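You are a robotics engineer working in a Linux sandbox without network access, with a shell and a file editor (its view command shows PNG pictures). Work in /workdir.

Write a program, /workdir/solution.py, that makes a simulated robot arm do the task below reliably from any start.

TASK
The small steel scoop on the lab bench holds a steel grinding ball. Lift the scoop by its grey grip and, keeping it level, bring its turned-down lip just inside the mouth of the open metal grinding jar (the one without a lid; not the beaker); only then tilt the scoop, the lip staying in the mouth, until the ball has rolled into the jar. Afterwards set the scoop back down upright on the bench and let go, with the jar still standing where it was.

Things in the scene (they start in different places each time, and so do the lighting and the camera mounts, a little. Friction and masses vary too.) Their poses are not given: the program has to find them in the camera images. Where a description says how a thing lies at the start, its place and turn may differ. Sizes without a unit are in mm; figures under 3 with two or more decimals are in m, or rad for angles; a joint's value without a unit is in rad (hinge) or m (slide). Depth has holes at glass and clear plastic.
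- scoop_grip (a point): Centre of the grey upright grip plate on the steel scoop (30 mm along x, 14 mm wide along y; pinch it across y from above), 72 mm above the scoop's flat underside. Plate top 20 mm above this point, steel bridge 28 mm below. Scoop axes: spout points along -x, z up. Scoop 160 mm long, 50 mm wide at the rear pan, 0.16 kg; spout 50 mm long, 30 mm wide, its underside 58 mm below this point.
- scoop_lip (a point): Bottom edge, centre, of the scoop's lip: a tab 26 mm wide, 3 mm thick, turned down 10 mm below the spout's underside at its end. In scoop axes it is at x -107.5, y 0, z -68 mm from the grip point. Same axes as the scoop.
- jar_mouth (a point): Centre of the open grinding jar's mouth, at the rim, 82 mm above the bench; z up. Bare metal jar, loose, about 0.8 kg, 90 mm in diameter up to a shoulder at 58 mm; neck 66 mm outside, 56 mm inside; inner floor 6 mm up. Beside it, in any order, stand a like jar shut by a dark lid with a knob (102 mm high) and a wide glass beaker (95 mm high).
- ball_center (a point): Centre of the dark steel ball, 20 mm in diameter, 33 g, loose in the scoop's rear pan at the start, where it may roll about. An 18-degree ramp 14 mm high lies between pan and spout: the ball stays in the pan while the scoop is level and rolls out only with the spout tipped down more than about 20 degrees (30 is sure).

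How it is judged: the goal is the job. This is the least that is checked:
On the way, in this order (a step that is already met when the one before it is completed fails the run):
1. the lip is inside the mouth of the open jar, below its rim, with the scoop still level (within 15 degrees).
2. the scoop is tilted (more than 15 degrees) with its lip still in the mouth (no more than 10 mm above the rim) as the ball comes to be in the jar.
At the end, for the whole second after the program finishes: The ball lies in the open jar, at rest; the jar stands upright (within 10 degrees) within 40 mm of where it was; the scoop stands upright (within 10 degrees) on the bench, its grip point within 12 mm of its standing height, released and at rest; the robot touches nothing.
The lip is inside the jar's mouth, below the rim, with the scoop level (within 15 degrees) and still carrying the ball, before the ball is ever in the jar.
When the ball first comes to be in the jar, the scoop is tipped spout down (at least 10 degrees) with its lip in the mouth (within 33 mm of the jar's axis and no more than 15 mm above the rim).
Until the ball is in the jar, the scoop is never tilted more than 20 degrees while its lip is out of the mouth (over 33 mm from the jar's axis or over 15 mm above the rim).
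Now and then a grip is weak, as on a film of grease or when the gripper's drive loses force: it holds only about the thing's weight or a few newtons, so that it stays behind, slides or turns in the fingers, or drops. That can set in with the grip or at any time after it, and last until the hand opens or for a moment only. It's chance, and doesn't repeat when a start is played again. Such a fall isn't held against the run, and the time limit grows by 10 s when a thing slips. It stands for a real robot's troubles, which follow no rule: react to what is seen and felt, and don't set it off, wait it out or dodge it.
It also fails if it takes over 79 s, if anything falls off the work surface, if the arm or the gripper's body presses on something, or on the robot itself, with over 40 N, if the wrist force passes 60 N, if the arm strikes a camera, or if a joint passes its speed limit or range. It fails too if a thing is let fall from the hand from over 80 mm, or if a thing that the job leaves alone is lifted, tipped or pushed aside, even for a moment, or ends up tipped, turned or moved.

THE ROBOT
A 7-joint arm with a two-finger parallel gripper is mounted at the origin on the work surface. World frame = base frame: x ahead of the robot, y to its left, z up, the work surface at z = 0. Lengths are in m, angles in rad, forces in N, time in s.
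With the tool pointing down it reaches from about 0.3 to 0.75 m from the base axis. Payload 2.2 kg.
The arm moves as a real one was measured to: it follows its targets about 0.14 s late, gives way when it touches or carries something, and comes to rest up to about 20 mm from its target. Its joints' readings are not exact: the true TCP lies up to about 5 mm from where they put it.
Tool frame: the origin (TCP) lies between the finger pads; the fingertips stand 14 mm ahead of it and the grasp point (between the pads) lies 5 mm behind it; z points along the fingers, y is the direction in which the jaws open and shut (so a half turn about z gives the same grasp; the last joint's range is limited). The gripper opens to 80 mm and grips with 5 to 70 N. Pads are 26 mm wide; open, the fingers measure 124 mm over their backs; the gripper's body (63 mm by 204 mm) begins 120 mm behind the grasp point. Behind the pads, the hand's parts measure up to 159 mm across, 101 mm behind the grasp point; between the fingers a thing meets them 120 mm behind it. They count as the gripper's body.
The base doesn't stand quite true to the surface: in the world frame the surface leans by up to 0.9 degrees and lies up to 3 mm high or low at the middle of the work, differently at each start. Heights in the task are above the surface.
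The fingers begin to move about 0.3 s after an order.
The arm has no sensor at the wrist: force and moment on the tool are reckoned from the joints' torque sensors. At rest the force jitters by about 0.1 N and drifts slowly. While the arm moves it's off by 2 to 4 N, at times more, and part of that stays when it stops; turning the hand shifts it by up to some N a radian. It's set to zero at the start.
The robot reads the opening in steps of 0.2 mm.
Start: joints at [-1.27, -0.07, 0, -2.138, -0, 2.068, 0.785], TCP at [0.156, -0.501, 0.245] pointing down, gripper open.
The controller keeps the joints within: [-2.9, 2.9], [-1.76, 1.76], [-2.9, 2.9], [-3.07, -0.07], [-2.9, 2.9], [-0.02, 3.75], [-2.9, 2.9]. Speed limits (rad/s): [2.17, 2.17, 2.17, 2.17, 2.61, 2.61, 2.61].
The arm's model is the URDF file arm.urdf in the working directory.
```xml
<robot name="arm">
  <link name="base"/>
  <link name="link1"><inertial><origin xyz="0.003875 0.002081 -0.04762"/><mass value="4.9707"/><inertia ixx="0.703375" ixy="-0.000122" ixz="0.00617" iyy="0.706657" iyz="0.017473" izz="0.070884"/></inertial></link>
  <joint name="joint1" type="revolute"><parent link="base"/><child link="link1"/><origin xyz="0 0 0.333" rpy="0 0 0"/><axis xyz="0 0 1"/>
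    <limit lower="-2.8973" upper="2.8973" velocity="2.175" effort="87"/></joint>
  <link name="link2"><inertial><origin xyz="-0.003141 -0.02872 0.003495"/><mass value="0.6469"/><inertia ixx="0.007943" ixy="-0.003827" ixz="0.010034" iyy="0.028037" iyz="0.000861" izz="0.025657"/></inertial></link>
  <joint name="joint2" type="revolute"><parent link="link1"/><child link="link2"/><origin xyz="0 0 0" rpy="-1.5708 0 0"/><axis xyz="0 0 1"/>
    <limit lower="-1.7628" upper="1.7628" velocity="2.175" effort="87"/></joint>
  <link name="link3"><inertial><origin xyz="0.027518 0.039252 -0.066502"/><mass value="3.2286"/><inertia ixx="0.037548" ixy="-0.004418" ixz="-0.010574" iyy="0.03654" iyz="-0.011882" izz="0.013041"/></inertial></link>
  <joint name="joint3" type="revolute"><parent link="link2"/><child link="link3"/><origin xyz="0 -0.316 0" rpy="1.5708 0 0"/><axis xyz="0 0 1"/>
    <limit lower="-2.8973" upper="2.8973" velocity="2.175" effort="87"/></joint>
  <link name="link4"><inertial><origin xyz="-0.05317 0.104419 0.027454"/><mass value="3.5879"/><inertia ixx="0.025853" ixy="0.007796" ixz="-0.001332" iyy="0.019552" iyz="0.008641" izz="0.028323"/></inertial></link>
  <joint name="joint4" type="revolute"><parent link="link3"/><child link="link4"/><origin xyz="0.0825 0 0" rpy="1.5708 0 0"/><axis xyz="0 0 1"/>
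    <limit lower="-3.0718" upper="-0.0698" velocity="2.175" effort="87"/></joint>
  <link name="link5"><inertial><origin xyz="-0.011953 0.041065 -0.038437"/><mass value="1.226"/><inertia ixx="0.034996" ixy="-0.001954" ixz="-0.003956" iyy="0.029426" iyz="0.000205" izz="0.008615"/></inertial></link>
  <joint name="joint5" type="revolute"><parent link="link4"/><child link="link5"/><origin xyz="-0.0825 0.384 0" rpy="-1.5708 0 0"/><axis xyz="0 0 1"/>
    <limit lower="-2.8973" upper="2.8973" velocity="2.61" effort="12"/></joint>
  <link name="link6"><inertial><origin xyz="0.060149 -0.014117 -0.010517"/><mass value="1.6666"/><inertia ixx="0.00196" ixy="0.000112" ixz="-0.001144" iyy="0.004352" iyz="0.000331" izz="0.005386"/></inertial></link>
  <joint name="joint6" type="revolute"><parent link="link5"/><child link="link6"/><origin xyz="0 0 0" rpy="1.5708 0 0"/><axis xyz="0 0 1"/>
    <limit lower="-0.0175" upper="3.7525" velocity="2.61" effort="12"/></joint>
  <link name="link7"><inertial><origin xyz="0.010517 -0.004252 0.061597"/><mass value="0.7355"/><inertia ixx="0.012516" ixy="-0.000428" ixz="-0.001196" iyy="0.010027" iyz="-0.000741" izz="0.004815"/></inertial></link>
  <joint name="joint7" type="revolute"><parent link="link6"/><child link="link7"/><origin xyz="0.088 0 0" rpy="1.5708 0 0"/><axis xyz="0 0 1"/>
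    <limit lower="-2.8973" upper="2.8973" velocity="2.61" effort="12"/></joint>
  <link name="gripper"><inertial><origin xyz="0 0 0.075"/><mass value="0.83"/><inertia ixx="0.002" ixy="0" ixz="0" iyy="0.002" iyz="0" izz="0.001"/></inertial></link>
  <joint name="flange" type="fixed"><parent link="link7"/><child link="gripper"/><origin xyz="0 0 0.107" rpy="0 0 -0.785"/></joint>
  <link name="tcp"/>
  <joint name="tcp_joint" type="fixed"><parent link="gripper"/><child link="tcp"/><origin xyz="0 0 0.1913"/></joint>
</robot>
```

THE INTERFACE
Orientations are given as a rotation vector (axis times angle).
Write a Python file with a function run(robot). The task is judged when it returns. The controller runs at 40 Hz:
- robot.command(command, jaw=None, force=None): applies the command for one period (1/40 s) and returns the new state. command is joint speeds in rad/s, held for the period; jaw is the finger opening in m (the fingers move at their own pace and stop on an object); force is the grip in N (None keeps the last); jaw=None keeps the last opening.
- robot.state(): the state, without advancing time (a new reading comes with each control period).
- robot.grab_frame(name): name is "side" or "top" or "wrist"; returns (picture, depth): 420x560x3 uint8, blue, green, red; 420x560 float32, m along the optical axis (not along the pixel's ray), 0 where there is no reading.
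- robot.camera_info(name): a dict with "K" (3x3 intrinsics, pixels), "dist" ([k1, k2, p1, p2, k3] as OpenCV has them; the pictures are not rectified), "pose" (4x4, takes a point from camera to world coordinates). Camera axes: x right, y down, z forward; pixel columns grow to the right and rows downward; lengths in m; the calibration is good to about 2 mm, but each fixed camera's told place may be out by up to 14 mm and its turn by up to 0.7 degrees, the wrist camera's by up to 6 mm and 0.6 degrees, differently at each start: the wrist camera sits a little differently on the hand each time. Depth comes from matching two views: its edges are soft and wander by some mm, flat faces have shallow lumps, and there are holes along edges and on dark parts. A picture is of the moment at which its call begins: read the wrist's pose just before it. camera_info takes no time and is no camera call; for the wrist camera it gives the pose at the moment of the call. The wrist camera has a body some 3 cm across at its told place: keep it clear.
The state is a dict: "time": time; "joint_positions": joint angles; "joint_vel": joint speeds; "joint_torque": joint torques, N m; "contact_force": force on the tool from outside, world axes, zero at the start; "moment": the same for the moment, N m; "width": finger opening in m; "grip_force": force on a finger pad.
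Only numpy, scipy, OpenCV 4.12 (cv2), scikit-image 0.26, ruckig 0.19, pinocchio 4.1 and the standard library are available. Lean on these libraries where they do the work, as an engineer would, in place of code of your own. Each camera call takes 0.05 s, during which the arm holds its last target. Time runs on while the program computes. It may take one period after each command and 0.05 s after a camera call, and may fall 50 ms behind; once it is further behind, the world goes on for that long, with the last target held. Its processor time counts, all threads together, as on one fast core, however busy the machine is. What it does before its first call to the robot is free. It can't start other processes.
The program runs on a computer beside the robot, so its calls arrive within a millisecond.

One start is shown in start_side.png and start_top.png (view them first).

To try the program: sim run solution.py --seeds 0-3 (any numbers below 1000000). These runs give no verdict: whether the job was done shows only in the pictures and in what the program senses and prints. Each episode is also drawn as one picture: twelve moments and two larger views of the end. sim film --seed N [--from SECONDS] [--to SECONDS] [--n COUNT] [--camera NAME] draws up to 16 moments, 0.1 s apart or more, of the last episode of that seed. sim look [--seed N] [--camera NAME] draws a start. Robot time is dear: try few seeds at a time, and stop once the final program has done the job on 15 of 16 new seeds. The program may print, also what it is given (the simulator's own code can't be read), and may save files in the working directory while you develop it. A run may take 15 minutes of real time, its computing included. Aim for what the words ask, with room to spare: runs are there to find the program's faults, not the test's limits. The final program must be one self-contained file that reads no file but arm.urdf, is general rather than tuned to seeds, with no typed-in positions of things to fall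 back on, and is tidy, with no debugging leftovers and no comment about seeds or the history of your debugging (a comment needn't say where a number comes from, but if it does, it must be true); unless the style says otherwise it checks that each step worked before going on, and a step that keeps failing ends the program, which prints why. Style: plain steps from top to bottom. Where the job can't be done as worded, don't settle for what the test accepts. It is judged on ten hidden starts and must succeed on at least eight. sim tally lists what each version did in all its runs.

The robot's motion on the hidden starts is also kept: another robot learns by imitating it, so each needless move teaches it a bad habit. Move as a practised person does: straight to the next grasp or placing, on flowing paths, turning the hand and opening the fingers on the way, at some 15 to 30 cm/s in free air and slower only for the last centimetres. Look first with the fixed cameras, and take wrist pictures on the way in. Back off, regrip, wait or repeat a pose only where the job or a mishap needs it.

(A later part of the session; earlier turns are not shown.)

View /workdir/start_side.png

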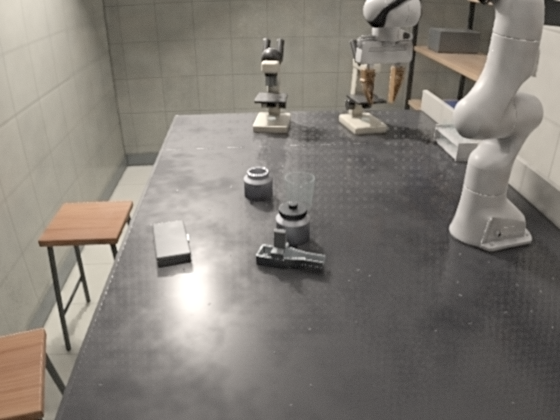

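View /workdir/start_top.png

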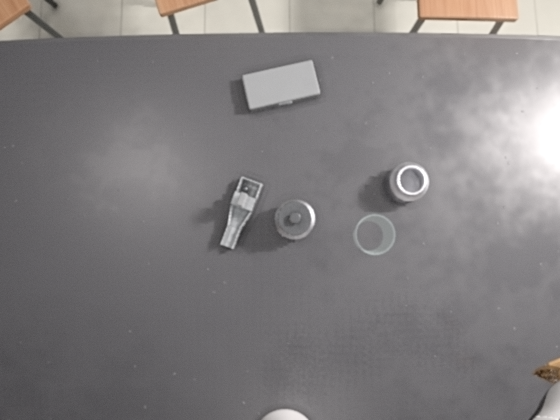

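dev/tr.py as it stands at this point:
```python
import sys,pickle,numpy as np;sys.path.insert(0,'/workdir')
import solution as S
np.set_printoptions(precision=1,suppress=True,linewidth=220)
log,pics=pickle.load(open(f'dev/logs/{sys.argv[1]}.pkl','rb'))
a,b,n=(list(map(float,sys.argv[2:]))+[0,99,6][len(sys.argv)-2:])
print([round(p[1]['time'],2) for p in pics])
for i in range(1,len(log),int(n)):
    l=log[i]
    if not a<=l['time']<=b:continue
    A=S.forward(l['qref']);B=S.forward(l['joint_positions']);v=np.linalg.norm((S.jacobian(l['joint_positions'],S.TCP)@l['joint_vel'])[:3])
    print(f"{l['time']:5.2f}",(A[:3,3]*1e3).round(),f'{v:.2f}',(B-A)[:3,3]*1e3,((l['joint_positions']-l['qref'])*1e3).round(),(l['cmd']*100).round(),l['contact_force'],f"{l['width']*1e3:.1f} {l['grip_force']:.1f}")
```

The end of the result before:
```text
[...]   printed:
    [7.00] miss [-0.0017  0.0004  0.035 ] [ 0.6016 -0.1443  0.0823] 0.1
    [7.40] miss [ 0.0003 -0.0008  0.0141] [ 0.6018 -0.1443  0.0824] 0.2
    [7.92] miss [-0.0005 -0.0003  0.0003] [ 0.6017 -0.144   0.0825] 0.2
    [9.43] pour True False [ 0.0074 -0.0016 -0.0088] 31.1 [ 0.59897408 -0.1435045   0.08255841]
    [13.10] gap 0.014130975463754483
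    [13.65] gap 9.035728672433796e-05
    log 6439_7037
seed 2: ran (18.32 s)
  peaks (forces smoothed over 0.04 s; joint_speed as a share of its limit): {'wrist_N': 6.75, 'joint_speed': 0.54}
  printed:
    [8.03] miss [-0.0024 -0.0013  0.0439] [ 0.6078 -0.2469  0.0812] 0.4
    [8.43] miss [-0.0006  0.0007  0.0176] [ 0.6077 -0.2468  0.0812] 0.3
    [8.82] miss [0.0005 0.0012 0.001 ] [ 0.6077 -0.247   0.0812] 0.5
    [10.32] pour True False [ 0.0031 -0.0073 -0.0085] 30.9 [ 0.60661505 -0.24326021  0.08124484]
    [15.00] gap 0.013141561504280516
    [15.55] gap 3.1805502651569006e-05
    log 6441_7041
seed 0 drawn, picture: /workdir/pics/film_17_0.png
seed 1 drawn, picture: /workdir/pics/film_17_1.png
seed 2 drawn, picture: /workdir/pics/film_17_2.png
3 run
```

```bash
cd /workdir; python3 dev/tr.py 6442_7031 3.5 8 2;python3 dev/tr.py 6441_7041 0 99 5
```

View /workdir/pics/film_17_2.png

```text
[0.0, 0.05, 2.73, 4.25, 4.7, 5.0, 5.3, 5.6, 5.9, 6.2]
 3.50 [563. 115.  81.] 0.12 [ 0.8  0.9 -0.5] [-0.  3.  1.  2.  3.  1. -5.] [ 2. -7. -4. -8.  9.  5. -5.] [  2.9 -12.8  -0.9] 46.0 0.0
 3.55 [563. 115.  77.] 0.09 [ 1.   1.2 -1.4] [ 1.  5.  0.  3.  2.  2. -4.] [ 1. -8. -3. -5. 12. -2. -8.] [  2.5 -13.2  -2. ] 46.0 0.0
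 3.60 [563. 115.  74.] 0.05 [ 1.   1.2 -2.1] [ 1.  7.  0.  4.  2.  3. -4.] [ 2. -2. -3. -1. 11. -3. -8.] [  2.9 -14.3  -2.5] 46.0 0.0
 3.65 [563. 115.  72.] 0.02 [ 0.9  1.  -2.3] [ 1.  7.  0.  4.  1.  3. -3.] [  3. -29.  -3. -18.  10. -13.  -8.] [  3.3 -14.2  -2.5] 46.0 0.0
 3.70 [563. 115.  72.] 0.01 [ 0.8  0.7 -1.9] [-0.  6.  1.  4.  0.  2. -3.] [  4. -14.  -4.  -7.   9. -20.  -6.] [  3.3 -14.   -1.7] 46.0 0.0
 3.75 [563. 115.  72.] 0.01 [ 1.1  0.4 -1.4] [-1.  5.  1.  4. -0.  2. -2.] [ 5.  5. -4.  1.  7. -5. -5.] [  3.2 -13.7  -2.3] 46.0 0.0
 3.80 [563. 115.  72.] 0.01 [ 1.4  0.1 -0.8] [-1.  4.  1.  4. -1.  2. -2.] [ 4.  5. -3.  1.  6. -0. -4.] [  3.1 -14.5  -1. ] 46.0 0.0
 3.85 [563. 115.  72.] 0.01 [ 1.7  0.  -0.3] [-1.  3.  1.  4. -2.  2. -1.] [ 3.  4. -3.  1.  6. -0. -4.] [  2.9 -14.8  -0.5] 43.8 0.0
 3.90 [563. 115.  72.] 0.00 [ 1.7 -0.  -0.2] [-1.  3.  1.  4. -3.  2. -1.] [ 2.  1. -2.  0.  5. -0. -4.] [  3.1 -14.9  -0.8] 39.8 0.0
 3.95 [563. 115.  72.] 0.01 [ 1.5  0.  -0.3] [-1.  3.  1.  3. -3.  2. -0.] [ 1. -1. -2.  0.  5. -1. -4.] [  2.7 -14.4  -0.7] 35.1 0.0
 4.00 [563. 115.  72.] 0.01 [ 1.2  0.1 -0.5] [-1.  3.  1.  3. -4.  2. -0.] [ 1. -0. -2.  2.  5. -1. -4.] [  2.3 -13.7  -0.6] 30.2 0.0
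 4.05 [563. 115.  72.] 0.00 [ 1.   0.1 -0.7] [-1.  3.  1.  2. -4.  2.  0.] [ 1.  0. -2.  2.  5. -1. -3.] [  2.6 -13.3  -1. ] 25.4 0.0
 4.10 [563. 115.  72.] 0.00 [ 0.9  0.  -0.8] [-1.  3.  1.  2. -5.  2.  1.] [ 2. -0. -2.  1.  4. -1. -3.] [  2.6 -13.4  -0.7] 20.3 0.0
 4.15 [563. 115.  72.] 0.00 [ 0.9 -0.1 -0.8] [-1.  3.  1.  2. -5.  2.  1.] [ 2. -1. -2. -1.  1. -0. -2.] [  2.7 -12.9  -0.4] 15.3 0.0
 4.20 [563. 115.  72.] 0.00 [ 0.9  0.  -0.7] [-1.  3.  2.  2. -4.  2.  1.] [ 2. -1. -2. -1. -1. -0. -2.] [  3.4 -12.5   0.3] 12.1 45.0
 4.25 [563. 115.  72.] 0.00 [ 1.   0.1 -0.6] [-1.  3.  2.  2. -3.  2.  2.] [ 2.  1. -3.  0. -3. -0. -1.] [  3.7 -12.9  -0.5] 11.9 45.0
 4.35 [563. 115.  72.] 0.01 [ 1.   0.1 -0.8] [-1.  3.  2.  2. -4.  2.  2.] [  1. -25.  -1.  -4.   5. -25.  -3.] [  3.5 -13.5  -2.7] 11.9 45.0
 4.40 [563. 115.  73.] 0.02 [ 0.8  0.  -1.1] [-1.  4.  2.  2. -4.  2.  3.] [  0. -22.  -1.   2.   5. -23.  -4.] [  3.  -13.5  -4. ] 12.9 22.4
 4.45 [563. 115.  74.] 0.03 [ 0.3 -0.2 -1.3] [-1.  4.  2.  2. -4.  1.  3.] [ 0.  1. -0.  4.  1. -2. -2.] [  3.9 -13.9  -3.4] 13.1 19.8
 4.50 [563. 115.  75.] 0.03 [-0.1 -0.4 -1. ] [-1.  2.  1.  1. -4. -1.  3.] [ 1.  1. -1.  2. -1.  3. -1.] [  3.6 -14.4  -2.1] 13.1 19.5
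 4.55 [563. 115.  76.] 0.03 [-0.2 -0.5 -0.4] [-2.  1.  2.  1. -4. -2.  3.] [ 2.  5. -2.  2.  1.  7. -2.] [  3.2 -14.   -2.2] 11.9 45.0
 4.60 [563. 115.  77.] 0.02 [ 0.1 -0.5  0.3] [-2. -0.  2.  1. -4. -2.  4.] [ 2. 10. -2.  4.  3.  8. -2.] [  3.  -14.   -2.3] 11.9 45.0
 4.65 [563. 115.  77.] 0.01 [ 0.4 -0.4  0.7] [-2. -1.  2.  1. -4. -1.  4.] [ 1. 14. -2.  7.  1.  5. -2.] [  2.5 -14.2  -2.6] 11.9 45.0
 4.70 [563. 115.  78.] 0.01 [ 0.5 -0.2  0.6] [-2. -1.  2.  0. -4. -0.  4.] [-0. 12. -1.  5. -1. 10. -1.] [  2.5 -13.5  -2.7] 11.9 45.0
 4.80 [563. 115.  78.] 0.00 [ 0.2 -0.1  0.4] [-1. -1.  2.  0. -4. -0.  4.] [-1.  1. -0.  1.  3. -0. -2.] [  2.5 -13.8  -3.3] 11.9 45.0
 4.85 [563. 115.  78.] 0.00 [ 0.2 -0.1  0.4] [-1. -1.  2.  0. -4. -0.  4.] [ 1.  0. -1. -0.  2.  0. -2.] [  2.6 -14.2  -3. ] 11.9 45.0
 4.90 [563. 115.  78.] 0.00 [ 0.2 -0.1  0.4] [-2. -1.  2.  0. -4. -0.  4.] [ 2.  0. -2. -0. -1.  0. -1.] [  2.4 -13.8  -3.3] 11.9 45.0
 4.95 [563. 115.  78.] 0.00 [ 0.2 -0.2  0.4] [-2. -1.  2.  0. -4. -0.  4.] [ 2.  0. -2. -0. -0.  0. -0.] [  2.5 -13.7  -3.5] 11.9 45.0
 5.00 [563. 115.  78.] 0.00 [ 0.3 -0.3  0.4] [-2. -1.  2.  0. -4. -0.  4.] [ 1.  0. -1.  0.  2.  0.  0.] [  2.1 -14.   -3.3] 11.9 45.0
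 5.10 [563. 115.  78.] 0.00 [ 0.3 -0.5  0.4] [-2. -1.  1.  0. -4. -0.  4.] [-1.  0.  1. -0.  1.  0. -0.] [  2.4 -14.2  -3.2] 11.9 45.0
 5.15 [563. 115.  78.] 0.00 [ 0.3 -0.4  0.4] [-2. -1.  2.  0. -4. -0.  4.] [ 0.  0. -1. -0.  0.  0. -1.] [  2.1 -14.3  -3. ] 11.9 45.0
 5.20 [563. 115.  78.] 0.00 [ 0.2 -0.2  0.4] [-2. -1.  2.  0. -4. -0.  4.] [ 2.  0. -2.  0.  0. -0. -1.] [  1.8 -14.4  -3. ] 11.9 45.0
 5.25 [563. 115.  78.] 0.00 [ 0.2 -0.1  0.4] [-2. -1.  2.  0. -3. -0.  4.] [ 1.  0. -2. -0.  1.  0. -1.] [  1.9 -14.8  -2.8] 11.9 45.0
 5.30 [563. 115.  78.] 0.00 [ 0.2 -0.1  0.4] [-2. -1.  2.  0. -3. -0.  4.] [ 0.  0. -1. -0.  1.  0. -0.] [  2.3 -14.3  -2.8] 11.9 45.0
 5.40 [563. 115.  78.] 0.00 [ 0.2 -0.2  0.4] [-1. -1.  1.  0. -3. -0.  3.] [-1.  0.  1.  0. -0. -0.  0.] [  2.2 -14.3  -2.9] 11.9 45.0
 5.45 [563. 115.  78.] 0.00 [ 0.2 -0.3  0.4] [-1. -1.  2.  0. -3. -0.  3.] [ 1.  0. -1. -0.  2.  0. -1.] [  2.2 -14.6  -2.5] 11.9 45.0
 5.50 [563. 115.  78.] 0.00 [ 0.2 -0.3  0.4] [-2. -1.  2.  0. -3. -0.  4.] [ 2.  0. -2.  0.  2.  0. -1.] [  2.1 -14.7  -3. ] 11.9 45.0
 5.55 [563. 115.  78.] 0.00 [ 0.2 -0.3  0.4] [-2. -1.  2.  0. -3. -0.  3.] [ 2.  0. -2.  0. -0. -0.  0.] [  2.4 -14.7  -2.4] 11.9 45.0
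 5.60 [563. 115.  78.] 0.00 [ 0.2 -0.2  0.4] [-2. -1.  2.  0. -3. -0.  3.] [ 1.  0. -1. -0. -2.  0.  1.] [  2.1 -14.8  -2.8] 11.9 45.0
 5.70 [563. 115.  78.] 0.00 [ 0.2 -0.2  0.4] [-1. -1.  1.  0. -3. -0.  3.] [-1.  0.  1.  0.  1.  0. -1.] [  2.1 -14.6  -2.9] 11.9 45.0
 5.75 [563. 115.  78.] 0.00 [ 0.2 -0.2  0.4] [-1. -1.  1.  0. -3. -0.  3.] [-0.  0. -0.  0.  1.  0. -1.] [  2.4 -14.7  -2.8] 11.9 45.0
 5.80 [563. 115.  78.] 0.00 [ 0.2 -0.2  0.4] [-1. -1.  2.  0. -3. -0.  3.] [ 1.  0. -1. -0.  0. -0. -1.] [  2.2 -14.4  -2.9] 11.9 45.0
 5.85 [563. 115.  78.] 0.00 [ 0.2 -0.2  0.4] [-2. -1.  2.  0. -3. -0.  3.] [ 1.  0. -1. -0. -1.  0.  1.] [  2.4 -14.4  -2.9] 11.9 45.0
 5.90 [563. 115.  78.] 0.00 [ 0.2 -0.2  0.4] [-2. -1.  2.  0. -3. -0.  3.] [ 1.  0. -1. -0.  0.  0.  1.] [  2.4 -14.6  -2.8] 11.9 45.0
 6.00 [563. 115.  78.] 0.00 [ 0.2 -0.3  0.4] [-2. -1.  1.  0. -3. -0.  3.] [-0.  0.  1.  0.  1.  0. -1.] [  2.8 -14.5  -2.7] 11.9 45.0
 6.05 [563. 115.  78.] 0.00 [ 0.2 -0.3  0.4] [-1. -1.  1.  0. -3. -0.  3.] [-0.  0.  0. -0.  0.  0. -1.] [  2.5 -14.6  -2.8] 11.9 45.0
 6.10 [563. 115.  78.] 0.00 [ 0.2 -0.2  0.4] [-1. -1.  1.  0. -3. -0.  3.] [ 1.  0. -1.  0. -1.  0.  1.] [  2.6 -13.9  -3.1] 11.9 45.0
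 6.15 [563. 115.  78.] 0.00 [ 0.2 -0.2  0.4] [-1. -1.  2.  0. -3. -0.  3.] [ 1.  0. -1. -0. -0.  0.  0.] [  2.9 -14.3  -3.3] 11.9 45.0
 6.20 [563. 115.  78.] 0.00 [ 0.2 -0.1  0.4] [-1. -1.  2.  0. -3. -0.  3.] [ 0.  0. -1.  0.  1. -0. -1.] [  2.9 -14.2  -3.1] 11.9 45.0
[0.0, 0.05, 3.17, 4.7, 5.15, 7.97, 8.38, 8.78, 10.28, 14.95, 15.5]
 0.15 [ 156. -501.  244.] 0.00 [-0.2 -0.4  0. ] [-0.  1. -0.  1. -0. -0.  2.] [ 15. -42.  -3. -47.  -0.  18. -23.] [-0.3 -0.2  0. ] 80.5 0.0
 0.28 [ 158. -496.  244.] 0.07 [-0.1 -1.4 -0.1] [ 0.  6. -1.  7. -0. -3.  5.] [ 14. -51.   8. -61.   1.  18. -61.] [-1.3 -1.6 -0.6] 80.5 0.0
 0.40 [ 164. -482.  242.] 0.16 [ 0.5 -2.6 -0. ] [-0.  9. -0. 11. -0. -4.  8.] [  31.  -67.    3.  -80.    6.   16. -107.] [-0.4 -2.2  1.1] 80.5 0.0
 0.53 [ 174. -457.  239.] 0.26 [ 0.1 -2.8  0.2] [-3.  9.  2. 10. -2. -3.  7.] [  44.  -61.    1.  -71.   10.   12. -118.] [ 0.2 -1.3  0.6] 72.1 0.0
 0.65 [ 188. -425.  236.] 0.31 [-0.7 -1.7  0.5] [-3.  3.  1.  5. -3. -1.  3.] [  47.  -48.    2.  -53.    8.    4. -107.] [-0.7 -0.2 -0.2] 59.8 0.0
 0.78 [ 203. -390.  232.] 0.31 [-0.5 -0.1  0.8] [-1. -3.  1. -1. -1.  0.  1.] [ 54. -47.   3. -48.   0.  -0. -92.] [ 0.7 -0.1  0.1] 48.4 0.0
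 0.90 [ 217. -356.  228.] 0.29 [-1.  -0.   0.8] [-2. -4.  1. -2. -2.  0.  1.] [ 62. -47.   3. -45.   4.  -4. -88.] [-1.4  0.8 -0.7] 46.2 0.0
 1.02 [ 232. -322.  224.] 0.30 [-1.2 -0.4  0.4] [-3. -2.  1. -1. -1. -1. -0.] [ 68. -45.   4. -40.   3.  -5. -80.] [-0.2  1.7  0.8] 46.0 0.0
 1.15 [ 247. -287.  220.] 0.30 [-1.  -0.5  0.1] [-3. -0.  1.  0. -1. -1. -0.] [ 73. -35.   4. -32.   4.  -5. -76.] [-0.4  1.1 -0. ] 46.0 0.0
 1.27 [ 261. -253.  216.] 0.30 [-0.8 -0.3  0.2] [-3. -2.  1. -1. -0. -1.  0.] [ 77. -22.   4. -23.   4.   1. -71.] [-0.4  1.4 -0.3] 46.0 0.0
 1.40 [ 276. -219.  212.] 0.30 [-1.3 -0.2  0.4] [-3. -5.  1. -3. -0. -1.  0.] [ 82.  -8.   6. -16.   4.  10. -66.] [-0.9  2.  -0.3] 46.0 0.0
 1.52 [ 290. -184.  208.] 0.30 [-1.4 -0.4  0.5] [-3. -7. -0. -4. -0. -0. -0.] [ 84.   4.   6.  -5.   4.   4. -64.] [-0.6  1.9 -0.1] 46.0 0.0
 1.65 [ 305. -150.  204.] 0.30 [-1.2 -0.6  0.2] [-2. -6. -1. -4. -1.  1.  0.] [ 83.  98.   5.  40.   2.  19. -63.] [-1.7  2.1  0.3] 46.0 0.0
 1.77 [ 320. -116.  200.] 0.30 [-1.4 -0.7  0.3] [-2. -7. -1. -5. -1. -0.  0.] [ 82.  46.   4.  38.   1.   0. -64.] [-2.3  2.3  0.6] 46.0 0.0
 1.90 [334. -81. 196.] 0.30 [-1.6 -1.1  0.3] [-2. -8. -2. -6. -2.  1.  0.] [ 80.  40.   2.  22.  -1.  15. -66.] [-2.5  2.7  0.3] 46.0 0.0
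 2.02 [349. -47. 192.] 0.30 [-1.7 -1.4  0.2] [-1. -8. -3. -6. -3.  0.  0.] [ 76.  47.   1.  28.  -9.  18. -68.] [-2.4  0.8  0.1] 46.0 0.0
 2.15 [363. -13. 188.] 0.30 [-1.2 -1.4  0.3] [-0. -6. -4. -5. -1.  0. -0.] [ 71.  52.  -1.  34. -18.  17. -70.] [-3.4  1.3  0.5] 46.0 0.0
 2.27 [378.  21. 185.] 0.30 [-0.9 -1.   0.2] [-0. -5. -4. -4.  2.  0. -2.] [ 66.  56.  -2.  42. -12.  15. -78.] [-3.1  2.1 -0.9] 46.0 0.0
 2.40 [392.  56. 181.] 0.29 [-0.8 -0.9  0. ] [-0. -4. -4. -4.  4.  1. -3.] [ 61.  60.  -3.  49.  -7.  12. -86.] [-2.6  1.5  0.8] 46.0 0.0
 2.52 [407.  90. 177.] 0.30 [-0.6 -1.2  0.1] [-1. -4. -3. -3.  3.  1. -2.] [ 56.  63.  -4.  56.  -6.   7. -93.] [-3.8  1.8 -0.2] 46.0 0.0
 2.65 [422. 124. 173.] 0.30 [-0.5 -1.1  0.1] [-2. -3. -2. -3.  3.  1. -2.] [ 50.  65.  -3.  63.  -6.   2. -97.] [-4.1  1.2  0.2] 46.0 0.0
 2.77 [436. 159. 169.] 0.30 [-0.4 -1.2  0.1] [-2. -3. -1. -3.  3.  1. -2.] [  44.   65.   -2.   71.   -6.   -9. -103.] [-3.1  0.1 -0. ] 46.0 0.0
 2.90 [451. 193. 165.] 0.30 [-0.3 -1.2  0. ] [-3. -2.  0. -3.  3.  1. -2.] [  38.   67.    1.   81.   -6.  -24. -107.] [-3.7  0.5 -0.7] 46.0 0.0
 3.02 [465. 227. 161.] 0.30 [ 0.1 -1.1 -0.1] [-3. -2.  0. -3.  2.  3. -2.] [  30.   58.    2.   75.   -6.  -15. -108.] [-3.2 -1.7 -1.5] 46.0 0.0
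 3.15 [479. 260. 157.] 0.27 [ 0.3 -0.7 -0.3] [-2.  0. -0. -1.  2.  1. -5.] [ 22.  35.  -2.  49.  -4. -10. -76.] [-2.4 -0.9  0.9] 46.0 0.0
 3.33 [492. 292. 153.] 0.14 [ 1.9  0.8 -1. ] [-2.  8.  1.  8.  1. -2. -5.] [ 17. -11.  -7. -33.  14.  32. -10.] [-1.6 -0.1  0.3] 46.0 0.0
 3.45 [492. 302. 147.] 0.09 [ 2.6  2.2 -0.3] [  0.  11.   0.  16.   2.  -7. -10.] [  6.  10.  -5. -32.   5.  46.  11.] [-2.9 -0.1  0.6] 46.0 0.0
 3.58 [490. 304. 133.] 0.13 [0.7 2.  1. ] [ 2.  3.  0.  8.  2. -5. -4.] [ 6. 35. -4.  3. -7. 32. 35.] [-3.1 -0.3  1.6] 46.0 0.0
 3.70 [490. 304. 115.] 0.15 [-1.3  0.2  1.4] [ 0. -5.  1. -4.  2. -0. -3.] [ 6. 33. -5.  3. -0. 29.  1.] [-3.7 -0.9  0.6] 46.0 0.0
 3.83 [490. 304.  96.] 0.15 [-0.4 -0.3  1.1] [-1. -3.  1. -2.  2. -0. -3.] [ 5. 14. -4. -9.  2. 26. -1.] [-3.5 -0.5 -0. ] 46.0 0.0
 3.95 [490. 304.  80.] 0.12 [ 0.8  0.9 -0.7] [-1.  3.  1.  3.  1.  1. -3.] [  2.  -8.  -3. -10.   9.   5.  -6.] [-3.2 -1.1 -0.3] 46.0 0.0
 4.08 [490. 304.  73.] 0.04 [ 0.8  1.2 -2.7] [ 0.  8.  1.  4.  0.  4. -2.] [  2. -15.  -3.  -9.   9.  -7.  -7.] [-1.4 -1.1  0.1] 46.0 0.0
 4.20 [490. 304.  71.] 0.02 [ 1.1  0.7 -1.5] [-1.  6.  1.  4. -2.  2. -1.] [ 4.  7. -3.  2.  6. -5. -4.] [-3.6 -0.9  1.4] 46.0 0.0
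 4.33 [490. 304.  71.] 0.00 [1.9 0.6 0.1] [-1.  3.  1.  4. -3.  2. -0.] [ 2.  6. -2.  3.  5. -0. -4.] [-1.7 -1.1  0.7] 42.0 0.0
 4.45 [490. 304.  71.] 0.01 [ 1.2  0.3 -0.5] [-1.  3.  1.  2. -5.  2.  1.] [ 1.  1. -1.  3.  4. -2. -3.] [-1.2  0.   1.3] 30.2 0.0
 4.58 [490. 304.  71.] 0.00 [ 0.8  0.3 -0.7] [-1.  3.  2.  2. -4.  2.  2.] [ 1. -1. -2. -0. -1. -1. -2.] [-1.5  0.5  2. ] 17.8 0.0
 4.70 [490. 304.  71.] 0.00 [ 0.8  0.4 -0.6] [-2.  2.  2.  2. -4.  2.  2.] [ 2.  1. -3.  0. -0. -0. -2.] [-1.9 -0.3  2. ] 12.1 45.0
 4.88 [490. 304.  73.] 0.03 [ 0.5  0.1 -1.3] [-1.  3.  2.  1. -4.  2.  3.] [  0. -22.  -0.   6.   3. -23.  -3.] [-1.3 -1.1 -1.6] 11.9 45.0
 5.00 [490. 304.  82.] 0.11 [-0.2 -0.7 -2.5] [-2.  4.  2. -2. -4.  4.  4.] [  2. -35.  -2.  14.   2. -47.  -3.] [-3.   0.2 -5. ] 11.9 45.0
 5.12 [490. 304. 101.] 0.20 [-0.3 -0.6 -2.6] [-2.  3.  2. -3. -3.  6.  3.] [  0. -27.  -1.  19.  -1. -48.   1.] [-3.1 -1.5 -3.5] 11.9 45.0
 5.30 [490. 304. 137.] 0.21 [-0.5 -0.3 -1.5] [-1.  0.  2. -4. -3.  5.  4.] [-20. -23.   4.  17.   3. -43.  -8.] [-3.7 -0.  -2. ] 11.9 45.0
 5.42 [491. 299. 161.] 0.20 [-1.2  0.5  0. ] [ 4. -1. -1. -1. -2. -2.  3.] [-28. -22.  -1.  -8.  -4. -15.  -2.] [-3.4  1.  -1.7] 11.9 45.0
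 5.55 [495. 285. 177.] 0.19 [-0.9  2.2  1.9] [ 8. -1. -3.  3. -3. -5.  3.] [-39. -26.  -7. -30.   4.   5.  -6.] [-3.5  0.1 -0.1] 11.9 45.0
 5.67 [502. 259. 183.] 0.27 [-0.6  2.1  1.6] [ 7. -0. -2.  4. -2. -5.  1.] [-41. -17.  -8. -29.  -3.  40.   0.] [-3.1 -0.3 -0.6] 11.9 45.0
 5.80 [510. 225. 184.] 0.31 [-0.3  0.2 -0.3] [ 3.  1. -2.  1. -3. -1. -1.] [-43. -10.  -6.  -4.  -0.  -6.  -3.] [-4. -1. -2.] 11.9 45.0
 5.92 [520. 189. 184.] 0.29 [-0.5 -0.1 -0.6] [ 2.  0. -1. -1. -3.  1. -1.] [-47.   1.  -7.   2.   0.  -3.  -9.] [-4.1 -1.7 -1.7] 11.9 45.0
 6.05 [529. 153. 184.] 0.29 [-0.7  1.1  0.6] [ 4. -2. -0. -1. -3. -0.  1.] [-51.  37.  -6.  36.   2. -13. -11.] [-4.8 -0.1 -1.3] 11.9 45.0
 6.17 [539. 116. 184.] 0.31 [-0.9  1.3  0.6] [ 3. -3.  0. -3. -2.  0.  2.] [-50.  18.  -4.  25.   2. -14.  -9.] [-2.8  0.6 -2.2] 11.9 45.0
 6.30 [548.  80. 184.] 0.30 [-1.1  0.7  0.2] [ 1. -4.  1. -5. -2.  3.  0.] [-47.  18.  -4.  25.   2. -11.  -7.] [-2.8 -1.7 -2.1] 11.9 45.0
 6.42 [558.  44. 184.] 0.29 [-1.1  0.9  0.1] [ 0. -3.  2. -4. -1.  1.  0.] [-49.  22.  -3.  28.  -0.  -6.  -6.] [-3.6 -0.7 -1.8] 11.9 45.0
 6.55 [567.   8. 184.] 0.30 [-0.6  1.7  0.2] [ 2. -2.  2. -3. -1.  1.  1.] [-49.  27.  -2.  37.   5. -11.  -7.] [-3.9 -0.2 -2.5] 11.9 45.0
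 6.67 [577. -29. 184.] 0.30 [-0.7  2.1  0. ] [ 1. -2.  2. -3.  0.  1.  1.] [-47.  33.  -1.  46.  -0. -13.  -1.] [-3.2  0.  -2.4] 11.9 45.0
 6.80 [586. -65. 184.] 0.30 [-0.7  1.9  0. ] [ 1. -3.  2. -4.  0.  1.  1.] [-45.  39.  -1.  55.   4. -16.   0.] [-3.1 -0.2 -2.4] 11.9 45.0
 6.92 [ 596. -101.  184.] 0.30 [-0.5  2.2  0.1] [ 0. -3.  3. -4.  0.  1.  2.] [-44.  44.  -0.  63.   2. -20.   5.] [-3.6  0.2 -2. ] 11.9 45.0
 7.05 [ 605. -138.  184.] 0.30 [-0.3  2.6  0.1] [ 1. -3.  3. -4.  1.  1.  2.] [-43.  49.   2.  73.  -1. -24.  17.] [-3.9 -0.1 -2.2] 11.9 45.0
 7.17 [ 615. -174.  184.] 0.30 [-0.2  2.4 -0. ] [ 1. -3.  2. -4.  1.  2. -2.] [-42.  55.   3.  85.   2. -29.  15.] [-5.   1.7 -1.7] 11.9 45.0
 7.30 [ 624. -210.  184.] 0.31 [-0.3  1.9 -0. ] [ 1. -3.  1. -5.  1.  2. -2.] [-41.  63.   4.  99.   2. -35.  10.] [-3.3  0.3 -2.2] 11.9 45.0
 7.42 [ 634. -246.  184.] 0.30 [-0.4  1.8  0.1] [ 3. -4. -1. -6.  1.  3. -1.] [-41.  73.   5. 118.   1. -43.  13.] [-3.9  0.1 -3. ] 11.9 45.0
 7.55 [ 643. -282.  184.] 0.29 [-0.4  1.7  0.1] [ 4. -4. -3. -7.  0.  3. -1.] [-32.  68.   5. 117.  -2. -46.  16.] [-5.4  0.3 -1.1] 11.9 45.0
 7.67 [ 652. -314.  184.] 0.25 [0.  0.5 0.1] [ 3. -1. -1. -2. -1.  1.  0.] [-17.  39.   3.  73.  -8. -33.  12.] [-3.  -0.6 -2.7] 11.9 45.0
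 7.80 [ 658. -337.  184.] 0.15 [ 1.  -1.4 -0.3] [-0.  7. -1. 10. -1. -3.  0.] [ -8.  -5.   7.  -2. -20.  -4.   6.] [-3.5 -0.  -2.8] 11.9 45.0
 7.92 [ 660. -348.  184.] 0.05 [ 2.1 -2.2 -1. ] [-1. 14. -2. 21.  3. -6. -0.] [ -5. -15.   7. -38. -10.  18.  -2.] [-3.3 -0.7 -2.1] 11.9 45.0
 8.10 [ 662. -351.  179.] 0.03 [ 2.6 -0.6  2.4] [  1.  10.  -3.  22.   6. -11.  -2.] [-10.  53.   7.  26.   9.  35.  -0.] [-3.3  0.3  1.5] 11.9 45.0
 8.22 [ 664. -351.  168.] 0.13 [1.2 0.2 2.9] [ 2.  0. -3.  7.  4. -5. -2.] [ -2.  -1.   4.   0. -11.   5.   2.] [-4.2 -0.1 -1.9] 11.9 45.0
 8.35 [ 665. -351.  160.] 0.08 [-0.6  0.7 -1.9] [ 0. -0. -2. -5.  5.  3. -3.] [ 0.  7.  2.  6. -7.  4.  4.] [-3.8  1.  -2.2] 11.9 45.0
 8.53 [ 665. -351.  151.] 0.03 [-0.4 -0.2 -0.2] [ 1. -1. -3. -3.  4.  2. -2.] [ -8. -17.   7. -45.  -3.  22.  -4.] [-3.3 -0.  -1.9] 11.9 45.0
 8.65 [ 665. -351.  145.] 0.05 [0.1 0.9 1.7] [ 2. -2. -2.  2.  3. -4. -1.] [ -3.   1.   2. -12.  -3.  14.   3.] [-3.1 -0.  -0.7] 11.9 45.0
 8.78 [ 665. -351.  140.] 0.05 [ 0.6  0.5 -0.2] [ 1.  0. -2. -0.  4.  1. -2.] [  0. -10.   1.   2.  -0. -14.   3.] [-2.7  0.3 -3.1] 11.9 45.0
 8.95 [ 665. -350.  139.] 0.03 [-0.3 -0.8 -2. ] [-1.  8. -2.  9.  3. -6. -3.] [  24.  -82.  -14. -129.  -18.   73.   20.] [-2.7  1.  -3.2] 11.9 45.0
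 9.07 [ 664. -348.  143.] 0.05 [ 2.6 -2.1 -0.7] [ -4.  18.   2.  30.   5. -15.  -3.] [  19.  -77.  -11. -140.  -37.  108.   33.] [-3.7  1.2 -1.9] 11.9 45.0
 9.20 [ 662. -345.  149.] 0.08 [ 3.4 -0.8 -1. ] [-4. 13.  5. 19.  3. -6. -1.] [ 14. -32.  -9. -56. -38.  63.  35.] [-3.8  0.4 -3. ] 11.9 45.0
 9.32 [ 660. -341.  154.] 0.09 [-0.4  2.  -1. ] [-1. -1.  3. -3.  3. -1.  1.] [ 13. -27.  -3. -48. -48.  63.  45.] [-4.   1.  -1.9] 11.9 45.0
 9.45 [ 657. -336.  160.] 0.06 [-1.7  1.4  0.9] [-1. -6.  2. -6.  4. -2. -0.] [ 18. -32.  -6. -61. -57.  62.  57.] [-4.3 -0.2 -1.3] 11.9 45.0
 9.57 [ 654. -331.  165.] 0.05 [-0.6 -0.1  0.8] [-4. -2.  3. -1.  4. -1. -2.] [ 19. -37.  -9. -62. -68.  54.  67.] [-4.5  0.6 -1.8] 11.9 45.0
 9.70 [ 652. -326.  170.] 0.06 [ 0.1  0.2 -1.3] [-3.  2.  2.  1.  4.  0. -1.] [ 15. -34.  -8. -53. -80.  46.  77.] [-4.   0.9 -2.7] 11.9 45.0
 9.82 [ 649. -321.  174.] 0.07 [ 0.5  0.7 -1.4] [-1.  3.  1.  1.  5.  1. -0.] [ 14. -26.  -8. -45. -94.  39.  91.] [-3.5  1.1 -3.1] 11.9 45.0
 9.95 [ 646. -315.  178.] 0.07 [0.1 0.5 0.6] [-1. -1.  1. -1.  5.  0. -0.] [  8.  -5.  -5. -16. -89.  23.  83.] [-3.5  1.8 -2.3] 11.9 45.0
10.07 [ 643. -311.  181.] 0.04 [-1.   0.7  1.4] [ 1. -7. -1. -7. -4.  4.  9.] [-29.  16.  32.  25. -12. -11.  -0.] [-3.7  1.6 -4. ] 11.9 45.0
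10.20 [ 642. -309.  182.] 0.00 [-2.1  1.1  0.4] [  4.  -8.  -4. -11.  -8.   5.  10.] [-10.  58.  20.  86.  10. -54. -12.] [-3.9  0.8 -3.7] 11.9 45.0
10.38 [ 642. -309.  182.] 0.01 [-0.6  0.2  0.8] [ 2. -4. -2. -5. -3.  3.  6.] [ -9.  16.   6.  23.  57. -12. -50.] [-3.7  0.7 -3. ] 11.9 45.0
10.50 [ 643. -310.  182.] 0.02 [-0.7  0.   0.7] [  3.  -4.  -3.  -7. -15.   5.  14.] [ -30.   37.   22.   66.  105.  -41. -112.] [-5.   1.4 -3.6] 11.9 45.0
10.62 [ 645. -315.  181.] 0.04 [-1.5  1.4 -0.1] [  5.  -7.  -4. -12. -12.   8.   8.] [-23.  37.  17.  71.  90. -62. -88.] [-3.1  2.1 -2.5] 11.9 45.0
10.75 [ 648. -320.  180.] 0.07 [-1.   0.5  0.9] [ 0. -6. -0. -7. -4.  4. -3.] [-12.  34.   5.  63.  67. -57. -59.] [-3.6 -0.  -2.4] 11.9 45.0
10.88 [ 651. -326.  178.] 0.06 [-0.1 -0.9  1. ] [-1. -3.  1. -3. -4.  4. -2.] [-14.  37.   6.  72.  61. -67. -60.] [-4.5  0.9 -3.3] 11.9 45.0
11.00 [ 654. -331.  176.] 0.04 [-0.1  0.1 -0.5] [ 1. -1. -1. -4. -3.  5. -0.] [-15.  44.   4.  84.  49. -73. -48.] [-3.7  0.3 -2.2] 11.9 45.0
11.12 [ 657. -336.  173.] 0.04 [-0.   0.8 -0.4] [ 2. -2. -1. -5. -2.  5.  0.] [-12.  52.   1.  92.  43. -77. -40.] [-4.1  1.9 -0.8] 11.9 45.0
11.25 [ 659. -340.  171.] 0.05 [-0.2  0.1  0.8] [ 1. -4. -1. -5. -1.  4. -0.] [ -9.  60.  -0. 103.  36. -81. -31.] [-4.8  1.4 -1.2] 11.9 45.0
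11.38 [ 662. -345.  167.] 0.05 [-0.6 -0.4  0.9] [ 1. -5. -2. -6. -1.  4. -1.] [ -9.  69.  -1. 119.  31. -89. -25.] [-4.5  0.1 -1.1] 11.9 45.0
11.50 [ 664. -348.  164.] 0.04 [-0.4 -0.   0.1] [ 1. -2. -2. -3.  1.  2. -1.] [  2.  16.  -8.  43.  15. -49.  -7.] [-3.1 -0.5 -1.7] 11.9 45.0
11.62 [ 665. -350.  163.] 0.03 [ 1.1 -0.4 -0.8] [-0. 11. -0. 17.  2. -9. -2.] [ 13. -42. -19. -51.   2.  17.   3.] [-2.8  1.5 -2.5] 11.9 45.0
11.75 [ 665. -351.  168.] 0.06 [ 3.  -1.1 -2.2] [-2. 17.  4. 23. -0. -6.  1.] [  4. -15.  -9. -20.  -2.  -0.   2.] [-1.8  0.5 -1.5] 11.9 45.0
11.88 [ 665. -351.  175.] 0.08 [ 1.3 -0.6 -0.6] [-3.  7.  4. 10. -2. -3.  2.] [  6.  -5.  -3. -12.   3.   2.  -3.] [-3.5  0.5 -0.9] 11.9 45.0
12.00 [ 665. -349.  179.] 0.03 [ 0.3 -0.9  2.7] [-2.  2.  2. 10. -1. -8.  3.] [ 11. -49.   1. -84.  -3.  31.  -5.] [-2.5 -0.5 -0.5] 11.9 45.0
12.12 [ 662. -340.  179.] 0.11 [ 1.3 -2.2  1.1] [-4.  9.  3. 18. -3. -8.  2.] [  20.  -86.    3. -136.   -3.   49.  -10.] [-3.4  0.1 -2.6] 11.9 45.0
12.25 [ 657. -319.  179.] 0.21 [ 2.5 -3.5 -2.3] [-3. 17.  2. 23. -2. -5.  2.] [  21.  -82.   11. -127.   -7.   50.  -14.] [-3.  -1.  -2.4] 11.9 45.0
12.38 [ 649. -289.  179.] 0.30 [ 1.9 -3.1 -1.7] [-1. 12. -2. 15. -1. -3.  1.] [ 25. -52.   9. -85.  -4.  37. -13.] [-4.1 -0.7 -2.2] 11.9 45.0
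12.50 [ 639. -253.  179.] 0.32 [-0.2 -0.8  1.4] [ 1. -2. -2.  1. -0. -2.  1.] [ 31. -32.   3. -55.  -0.  26. -10.] [-1.7 -0.4 -1.7] 11.9 45.0
12.62 [ 629. -217.  179.] 0.30 [-1.6  0.1  2.3] [ 0. -8. -1. -6.  0. -1.  1.] [ 37. -38.   2. -56.   2.  21.  -7.] [-4.9  0.8 -0.1] 11.9 45.0
12.75 [ 620. -180.  179.] 0.29 [-1.1 -1.3  0.3] [-1. -3. -1. -3.  0.  1. -0.] [ 39. -45.   4. -59.   3.  16.  -3.] [-4.2  0.5 -2.5] 11.9 45.0
12.88 [ 610. -144.  179.] 0.30 [ 0.1 -1.8 -1.3] [-2.  3. -1.  2. -0.  1. -0.] [ 41. -41.   3. -53.   5.  14.  -2.] [-3.9  0.9 -2.4] 11.9 45.0
13.00 [ 601. -108.  179.] 0.31 [ 0.5 -1.  -0.6] [-1.  3. -0.  2. -1.  0.  2.] [ 42. -29.   3. -42.   5.  13.  -1.] [-3.2 -1.1 -2.6] 11.9 45.0
13.12 [591. -72. 179.] 0.30 [-0.2 -0.7  0.8] [-0. -2. -1. -0. -2. -1.  3.] [ 45. -21.   4. -31.   2.  10.   8.] [-4.5 -0.6 -1.6] 11.9 45.0
13.25 [581. -36. 179.] 0.29 [-0.9 -1.1  0.8] [-1. -4. -1. -3. -1.  0.  1.] [ 49. -18.   3. -24.   0.   6.  14.] [-3.7  0.1 -0.1] 11.9 45.0
13.38 [572.   1. 179.] 0.30 [-0.7 -1.6 -0.1] [-1. -2. -1. -3. -0.  1. -3.] [ 50. -17.   3. -19.  -5.   4.  13.] [-3.5 -1.8 -1.4] 11.9 45.0
13.50 [562.  37. 179.] 0.30 [-0.3 -1.7 -0.4] [-0. -0. -2. -1. -1.  1. -4.] [ 49. -11.   4. -13.   4.   3.   6.] [-3.7 -1.1 -1.4] 11.9 45.0
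13.62 [552.  73. 179.] 0.30 [-0.2 -1.5 -0. ] [-0. -1. -2. -1. -1.  0. -3.] [51. -3.  3. -4. -2.  1.  8.] [-2.1 -0.2 -2.2] 11.9 45.0
13.75 [543. 109. 179.] 0.30 [-0.6 -1.8  0.3] [-0. -3. -2. -3. -1. -1. -3.] [52.  7.  3.  7. -1. -3.  9.] [-3.  -0.4 -1.6] 11.9 45.0
13.88 [533. 146. 179.] 0.30 [-0.6 -2.3  0.3] [-1. -3. -2. -2. -1. -2. -3.] [ 53.  43.   3.  50.  -5. -16.  11.] [-3.6 -0.3 -2. ] 11.9 45.0
14.00 [523. 182. 179.] 0.30 [-1.1 -2.6  0.4] [-1. -5. -3. -5. -1. -1. -3.] [ 52.  17.   2.  24.  -7. -14.  11.] [-4.3 -2.2 -2.1] 11.9 45.0
14.12 [514. 218. 179.] 0.30 [-0.6 -2.2  0.4] [-1. -5. -3. -6.  1.  2. -3.] [ 48.  18.  -0.  26.  -8. -12.   7.] [-2.9 -0.1 -1.4] 11.9 45.0
14.25 [505. 253. 178.] 0.28 [-0.2 -1.3  0.3] [ 0. -4. -3. -4.  3.  2. -4.] [38. 25. -6.  8. -8. 28.  5.] [-2.5 -1.8 -1. ] 11.9 45.0
14.38 [497. 281. 172.] 0.22 [-0.9  0.4  1.2] [ 1. -3. -1.  0.  5. -4. -4.] [ 26.  30. -13. -12.  -6.  43.   3.] [-3.  -0.6  0.4] 11.9 45.0
14.50 [493. 297. 157.] 0.18 [-1.2  2.3  2.6] [ 1. -3.  1.  3.  7. -6. -4.] [ 12.  24.  -7. -22.  -5.  48.   6.] [-4.1 -0.2 -0.9] 11.9 45.0
14.62 [491. 304. 134.] 0.21 [-0.4  1.5  1.6] [ 2. -2. -1.  2.  6. -3. -5.] [  7.  25.  -4. -12.   1.  41.   5.] [-2.1 -0.2 -0.9] 11.9 45.0
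14.75 [491. 304. 111.] 0.19 [-0.5  0.2 -0.3] [-0. -0. -0. -1.  6.  1. -6.] [10. 18. -7. -4. -0. 26.  4.] [-2.9 -0.6 -2.8] 11.9 45.0
14.88 [491. 304.  92.] 0.12 [-0.5  0.6 -1. ] [-1.  1.  1. -1.  6.  3. -6.] [ 5. -2. -6. -5.  6.  6. -5.] [-2.6 -1.2 -1.9] 11.9 45.0
15.05 [491. 304.  81.] 0.01 [-0.1  1.4 -0.7] [ 1.  2.  1.  1.  3.  2. -4.] [ 3. 15. -4. -1.  9.  9. -7.] [-3.6  0.4 -1.2] 11.9 45.0
15.18 [491. 304.  77.] 0.03 [0.  0.6 1.4] [-0. -2.  1.  2.  2. -4. -3.] [ 4. 10. -4. -4.  5. 16. -3.] [-4.7 -0.9 -0.5] 11.9 45.0
15.30 [491. 304.  72.] 0.06 [ 0.2 -0.1  1. ] [-1. -2.  1. -1.  0. -1. -2.] [ 3. -3. -3.  5.  8. -7. -6.] [-2.7 -0.3 -1.8] 11.9 45.0
15.43 [491. 304.  70.] 0.00 [0.8 0.1 0.9] [-1. -1.  1.  0. -2.  1. -1.] [  2.  -4.  -3.  -4.   7. -20.  -5.] [-1.9 -1.   1.7] 11.9 45.0
15.60 [491. 304.  70.] 0.00 [0.7 0.2 0.9] [-1. -1.  1.  0. -3.  1.  1.] [ 2.  1. -2.  1.  2. -1. -3.] [-2.5 -0.9  3.4] 11.9 45.0
15.72 [491. 304.  70.] 0.00 [0.7 0.1 0.9] [-1. -1.  1.  0. -2.  1.  2.] [ 1.  1. -1.  1.  0. -1. -2.] [-2.7 -1.3  3.4] 11.9 45.0
15.85 [491. 304.  70.] 0.00 [0.7 0.2 0.9] [-1. -1.  1.  0. -3.  1.  3.] [ 1.  1. -1.  1.  2. -1. -3.] [-3.  -1.   4.1] 11.9 45.0
15.97 [491. 304.  70.] 0.01 [ 0.5 -0.   0.5] [-1. -1.  1. -0. -3.  1.  3.] [ 2. -1. -2.  1. -0. -1. -2.] [-2.9 -0.5  1.6] 20.5 0.0
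16.10 [491. 304.  70.] 0.00 [0.2 0.2 0.1] [-1. -0.  2. -0. -3.  1.  4.] [  0. -25.  -1.  -7.   3. -21.  -3.] [-3.3 -0.4  1.9] 32.6 0.0
16.23 [491. 304.  72.] 0.02 [-0.5 -0.1 -2.2] [-1.  4.  2. -1. -3.  3.  4.] [  0. -29.  -1.   7.   3. -29.  -4.] [-2.6 -1.6  0.5] 43.8 0.0
16.35 [491. 304.  83.] 0.12 [-0.7 -0.5 -4.9] [-2.  8.  2. -2. -2.  7.  4.] [  2. -28.  -2.  10.  -1. -39.  -0.] [-2.7 -1.  -1.9] 45.9 0.0
16.48 [491. 304. 101.] 0.19 [ 0.3 -0.  -3. ] [-2.  7.  2.  2. -2.  3.  4.] [ -0. -18.  -0.  10.   2. -31.  -2.] [-1.9 -1.8 -0.5] 46.0 0.0
16.60 [491. 304. 121.] 0.17 [-0.1  0.1  0.2] [-1.  0.  2.  1. -2. -2.  4.] [  0.  -4.  -1.  14.  -5. -22.   2.] [-4.3 -0.6  0.4] 46.0 0.0
16.73 [491. 304. 137.] 0.10 [-1.  -0.7  1. ] [-1. -4.  2. -3. -2. -2.  4.] [ 1.  6. -1.  9.  1. -5. -1.] [-3.5 -1.9 -0. ] 46.0 0.0
16.85 [491. 304. 144.] 0.02 [-0.9 -0.9  0.4] [-1. -3.  2. -2. -3. -2.  4.] [ 0.  3. -0.  2.  1.  5.  0.] [-3.5 -1.7  0.1] 46.0 0.0
16.98 [491. 304. 145.] 0.00 [-0.6 -0.7 -0.2] [-1. -1.  2. -2. -3. -1.  4.] [ 1. -3. -1. -0.  1.  4. -1.] [-3.5 -1.9 -0.3] 46.0 0.0
```

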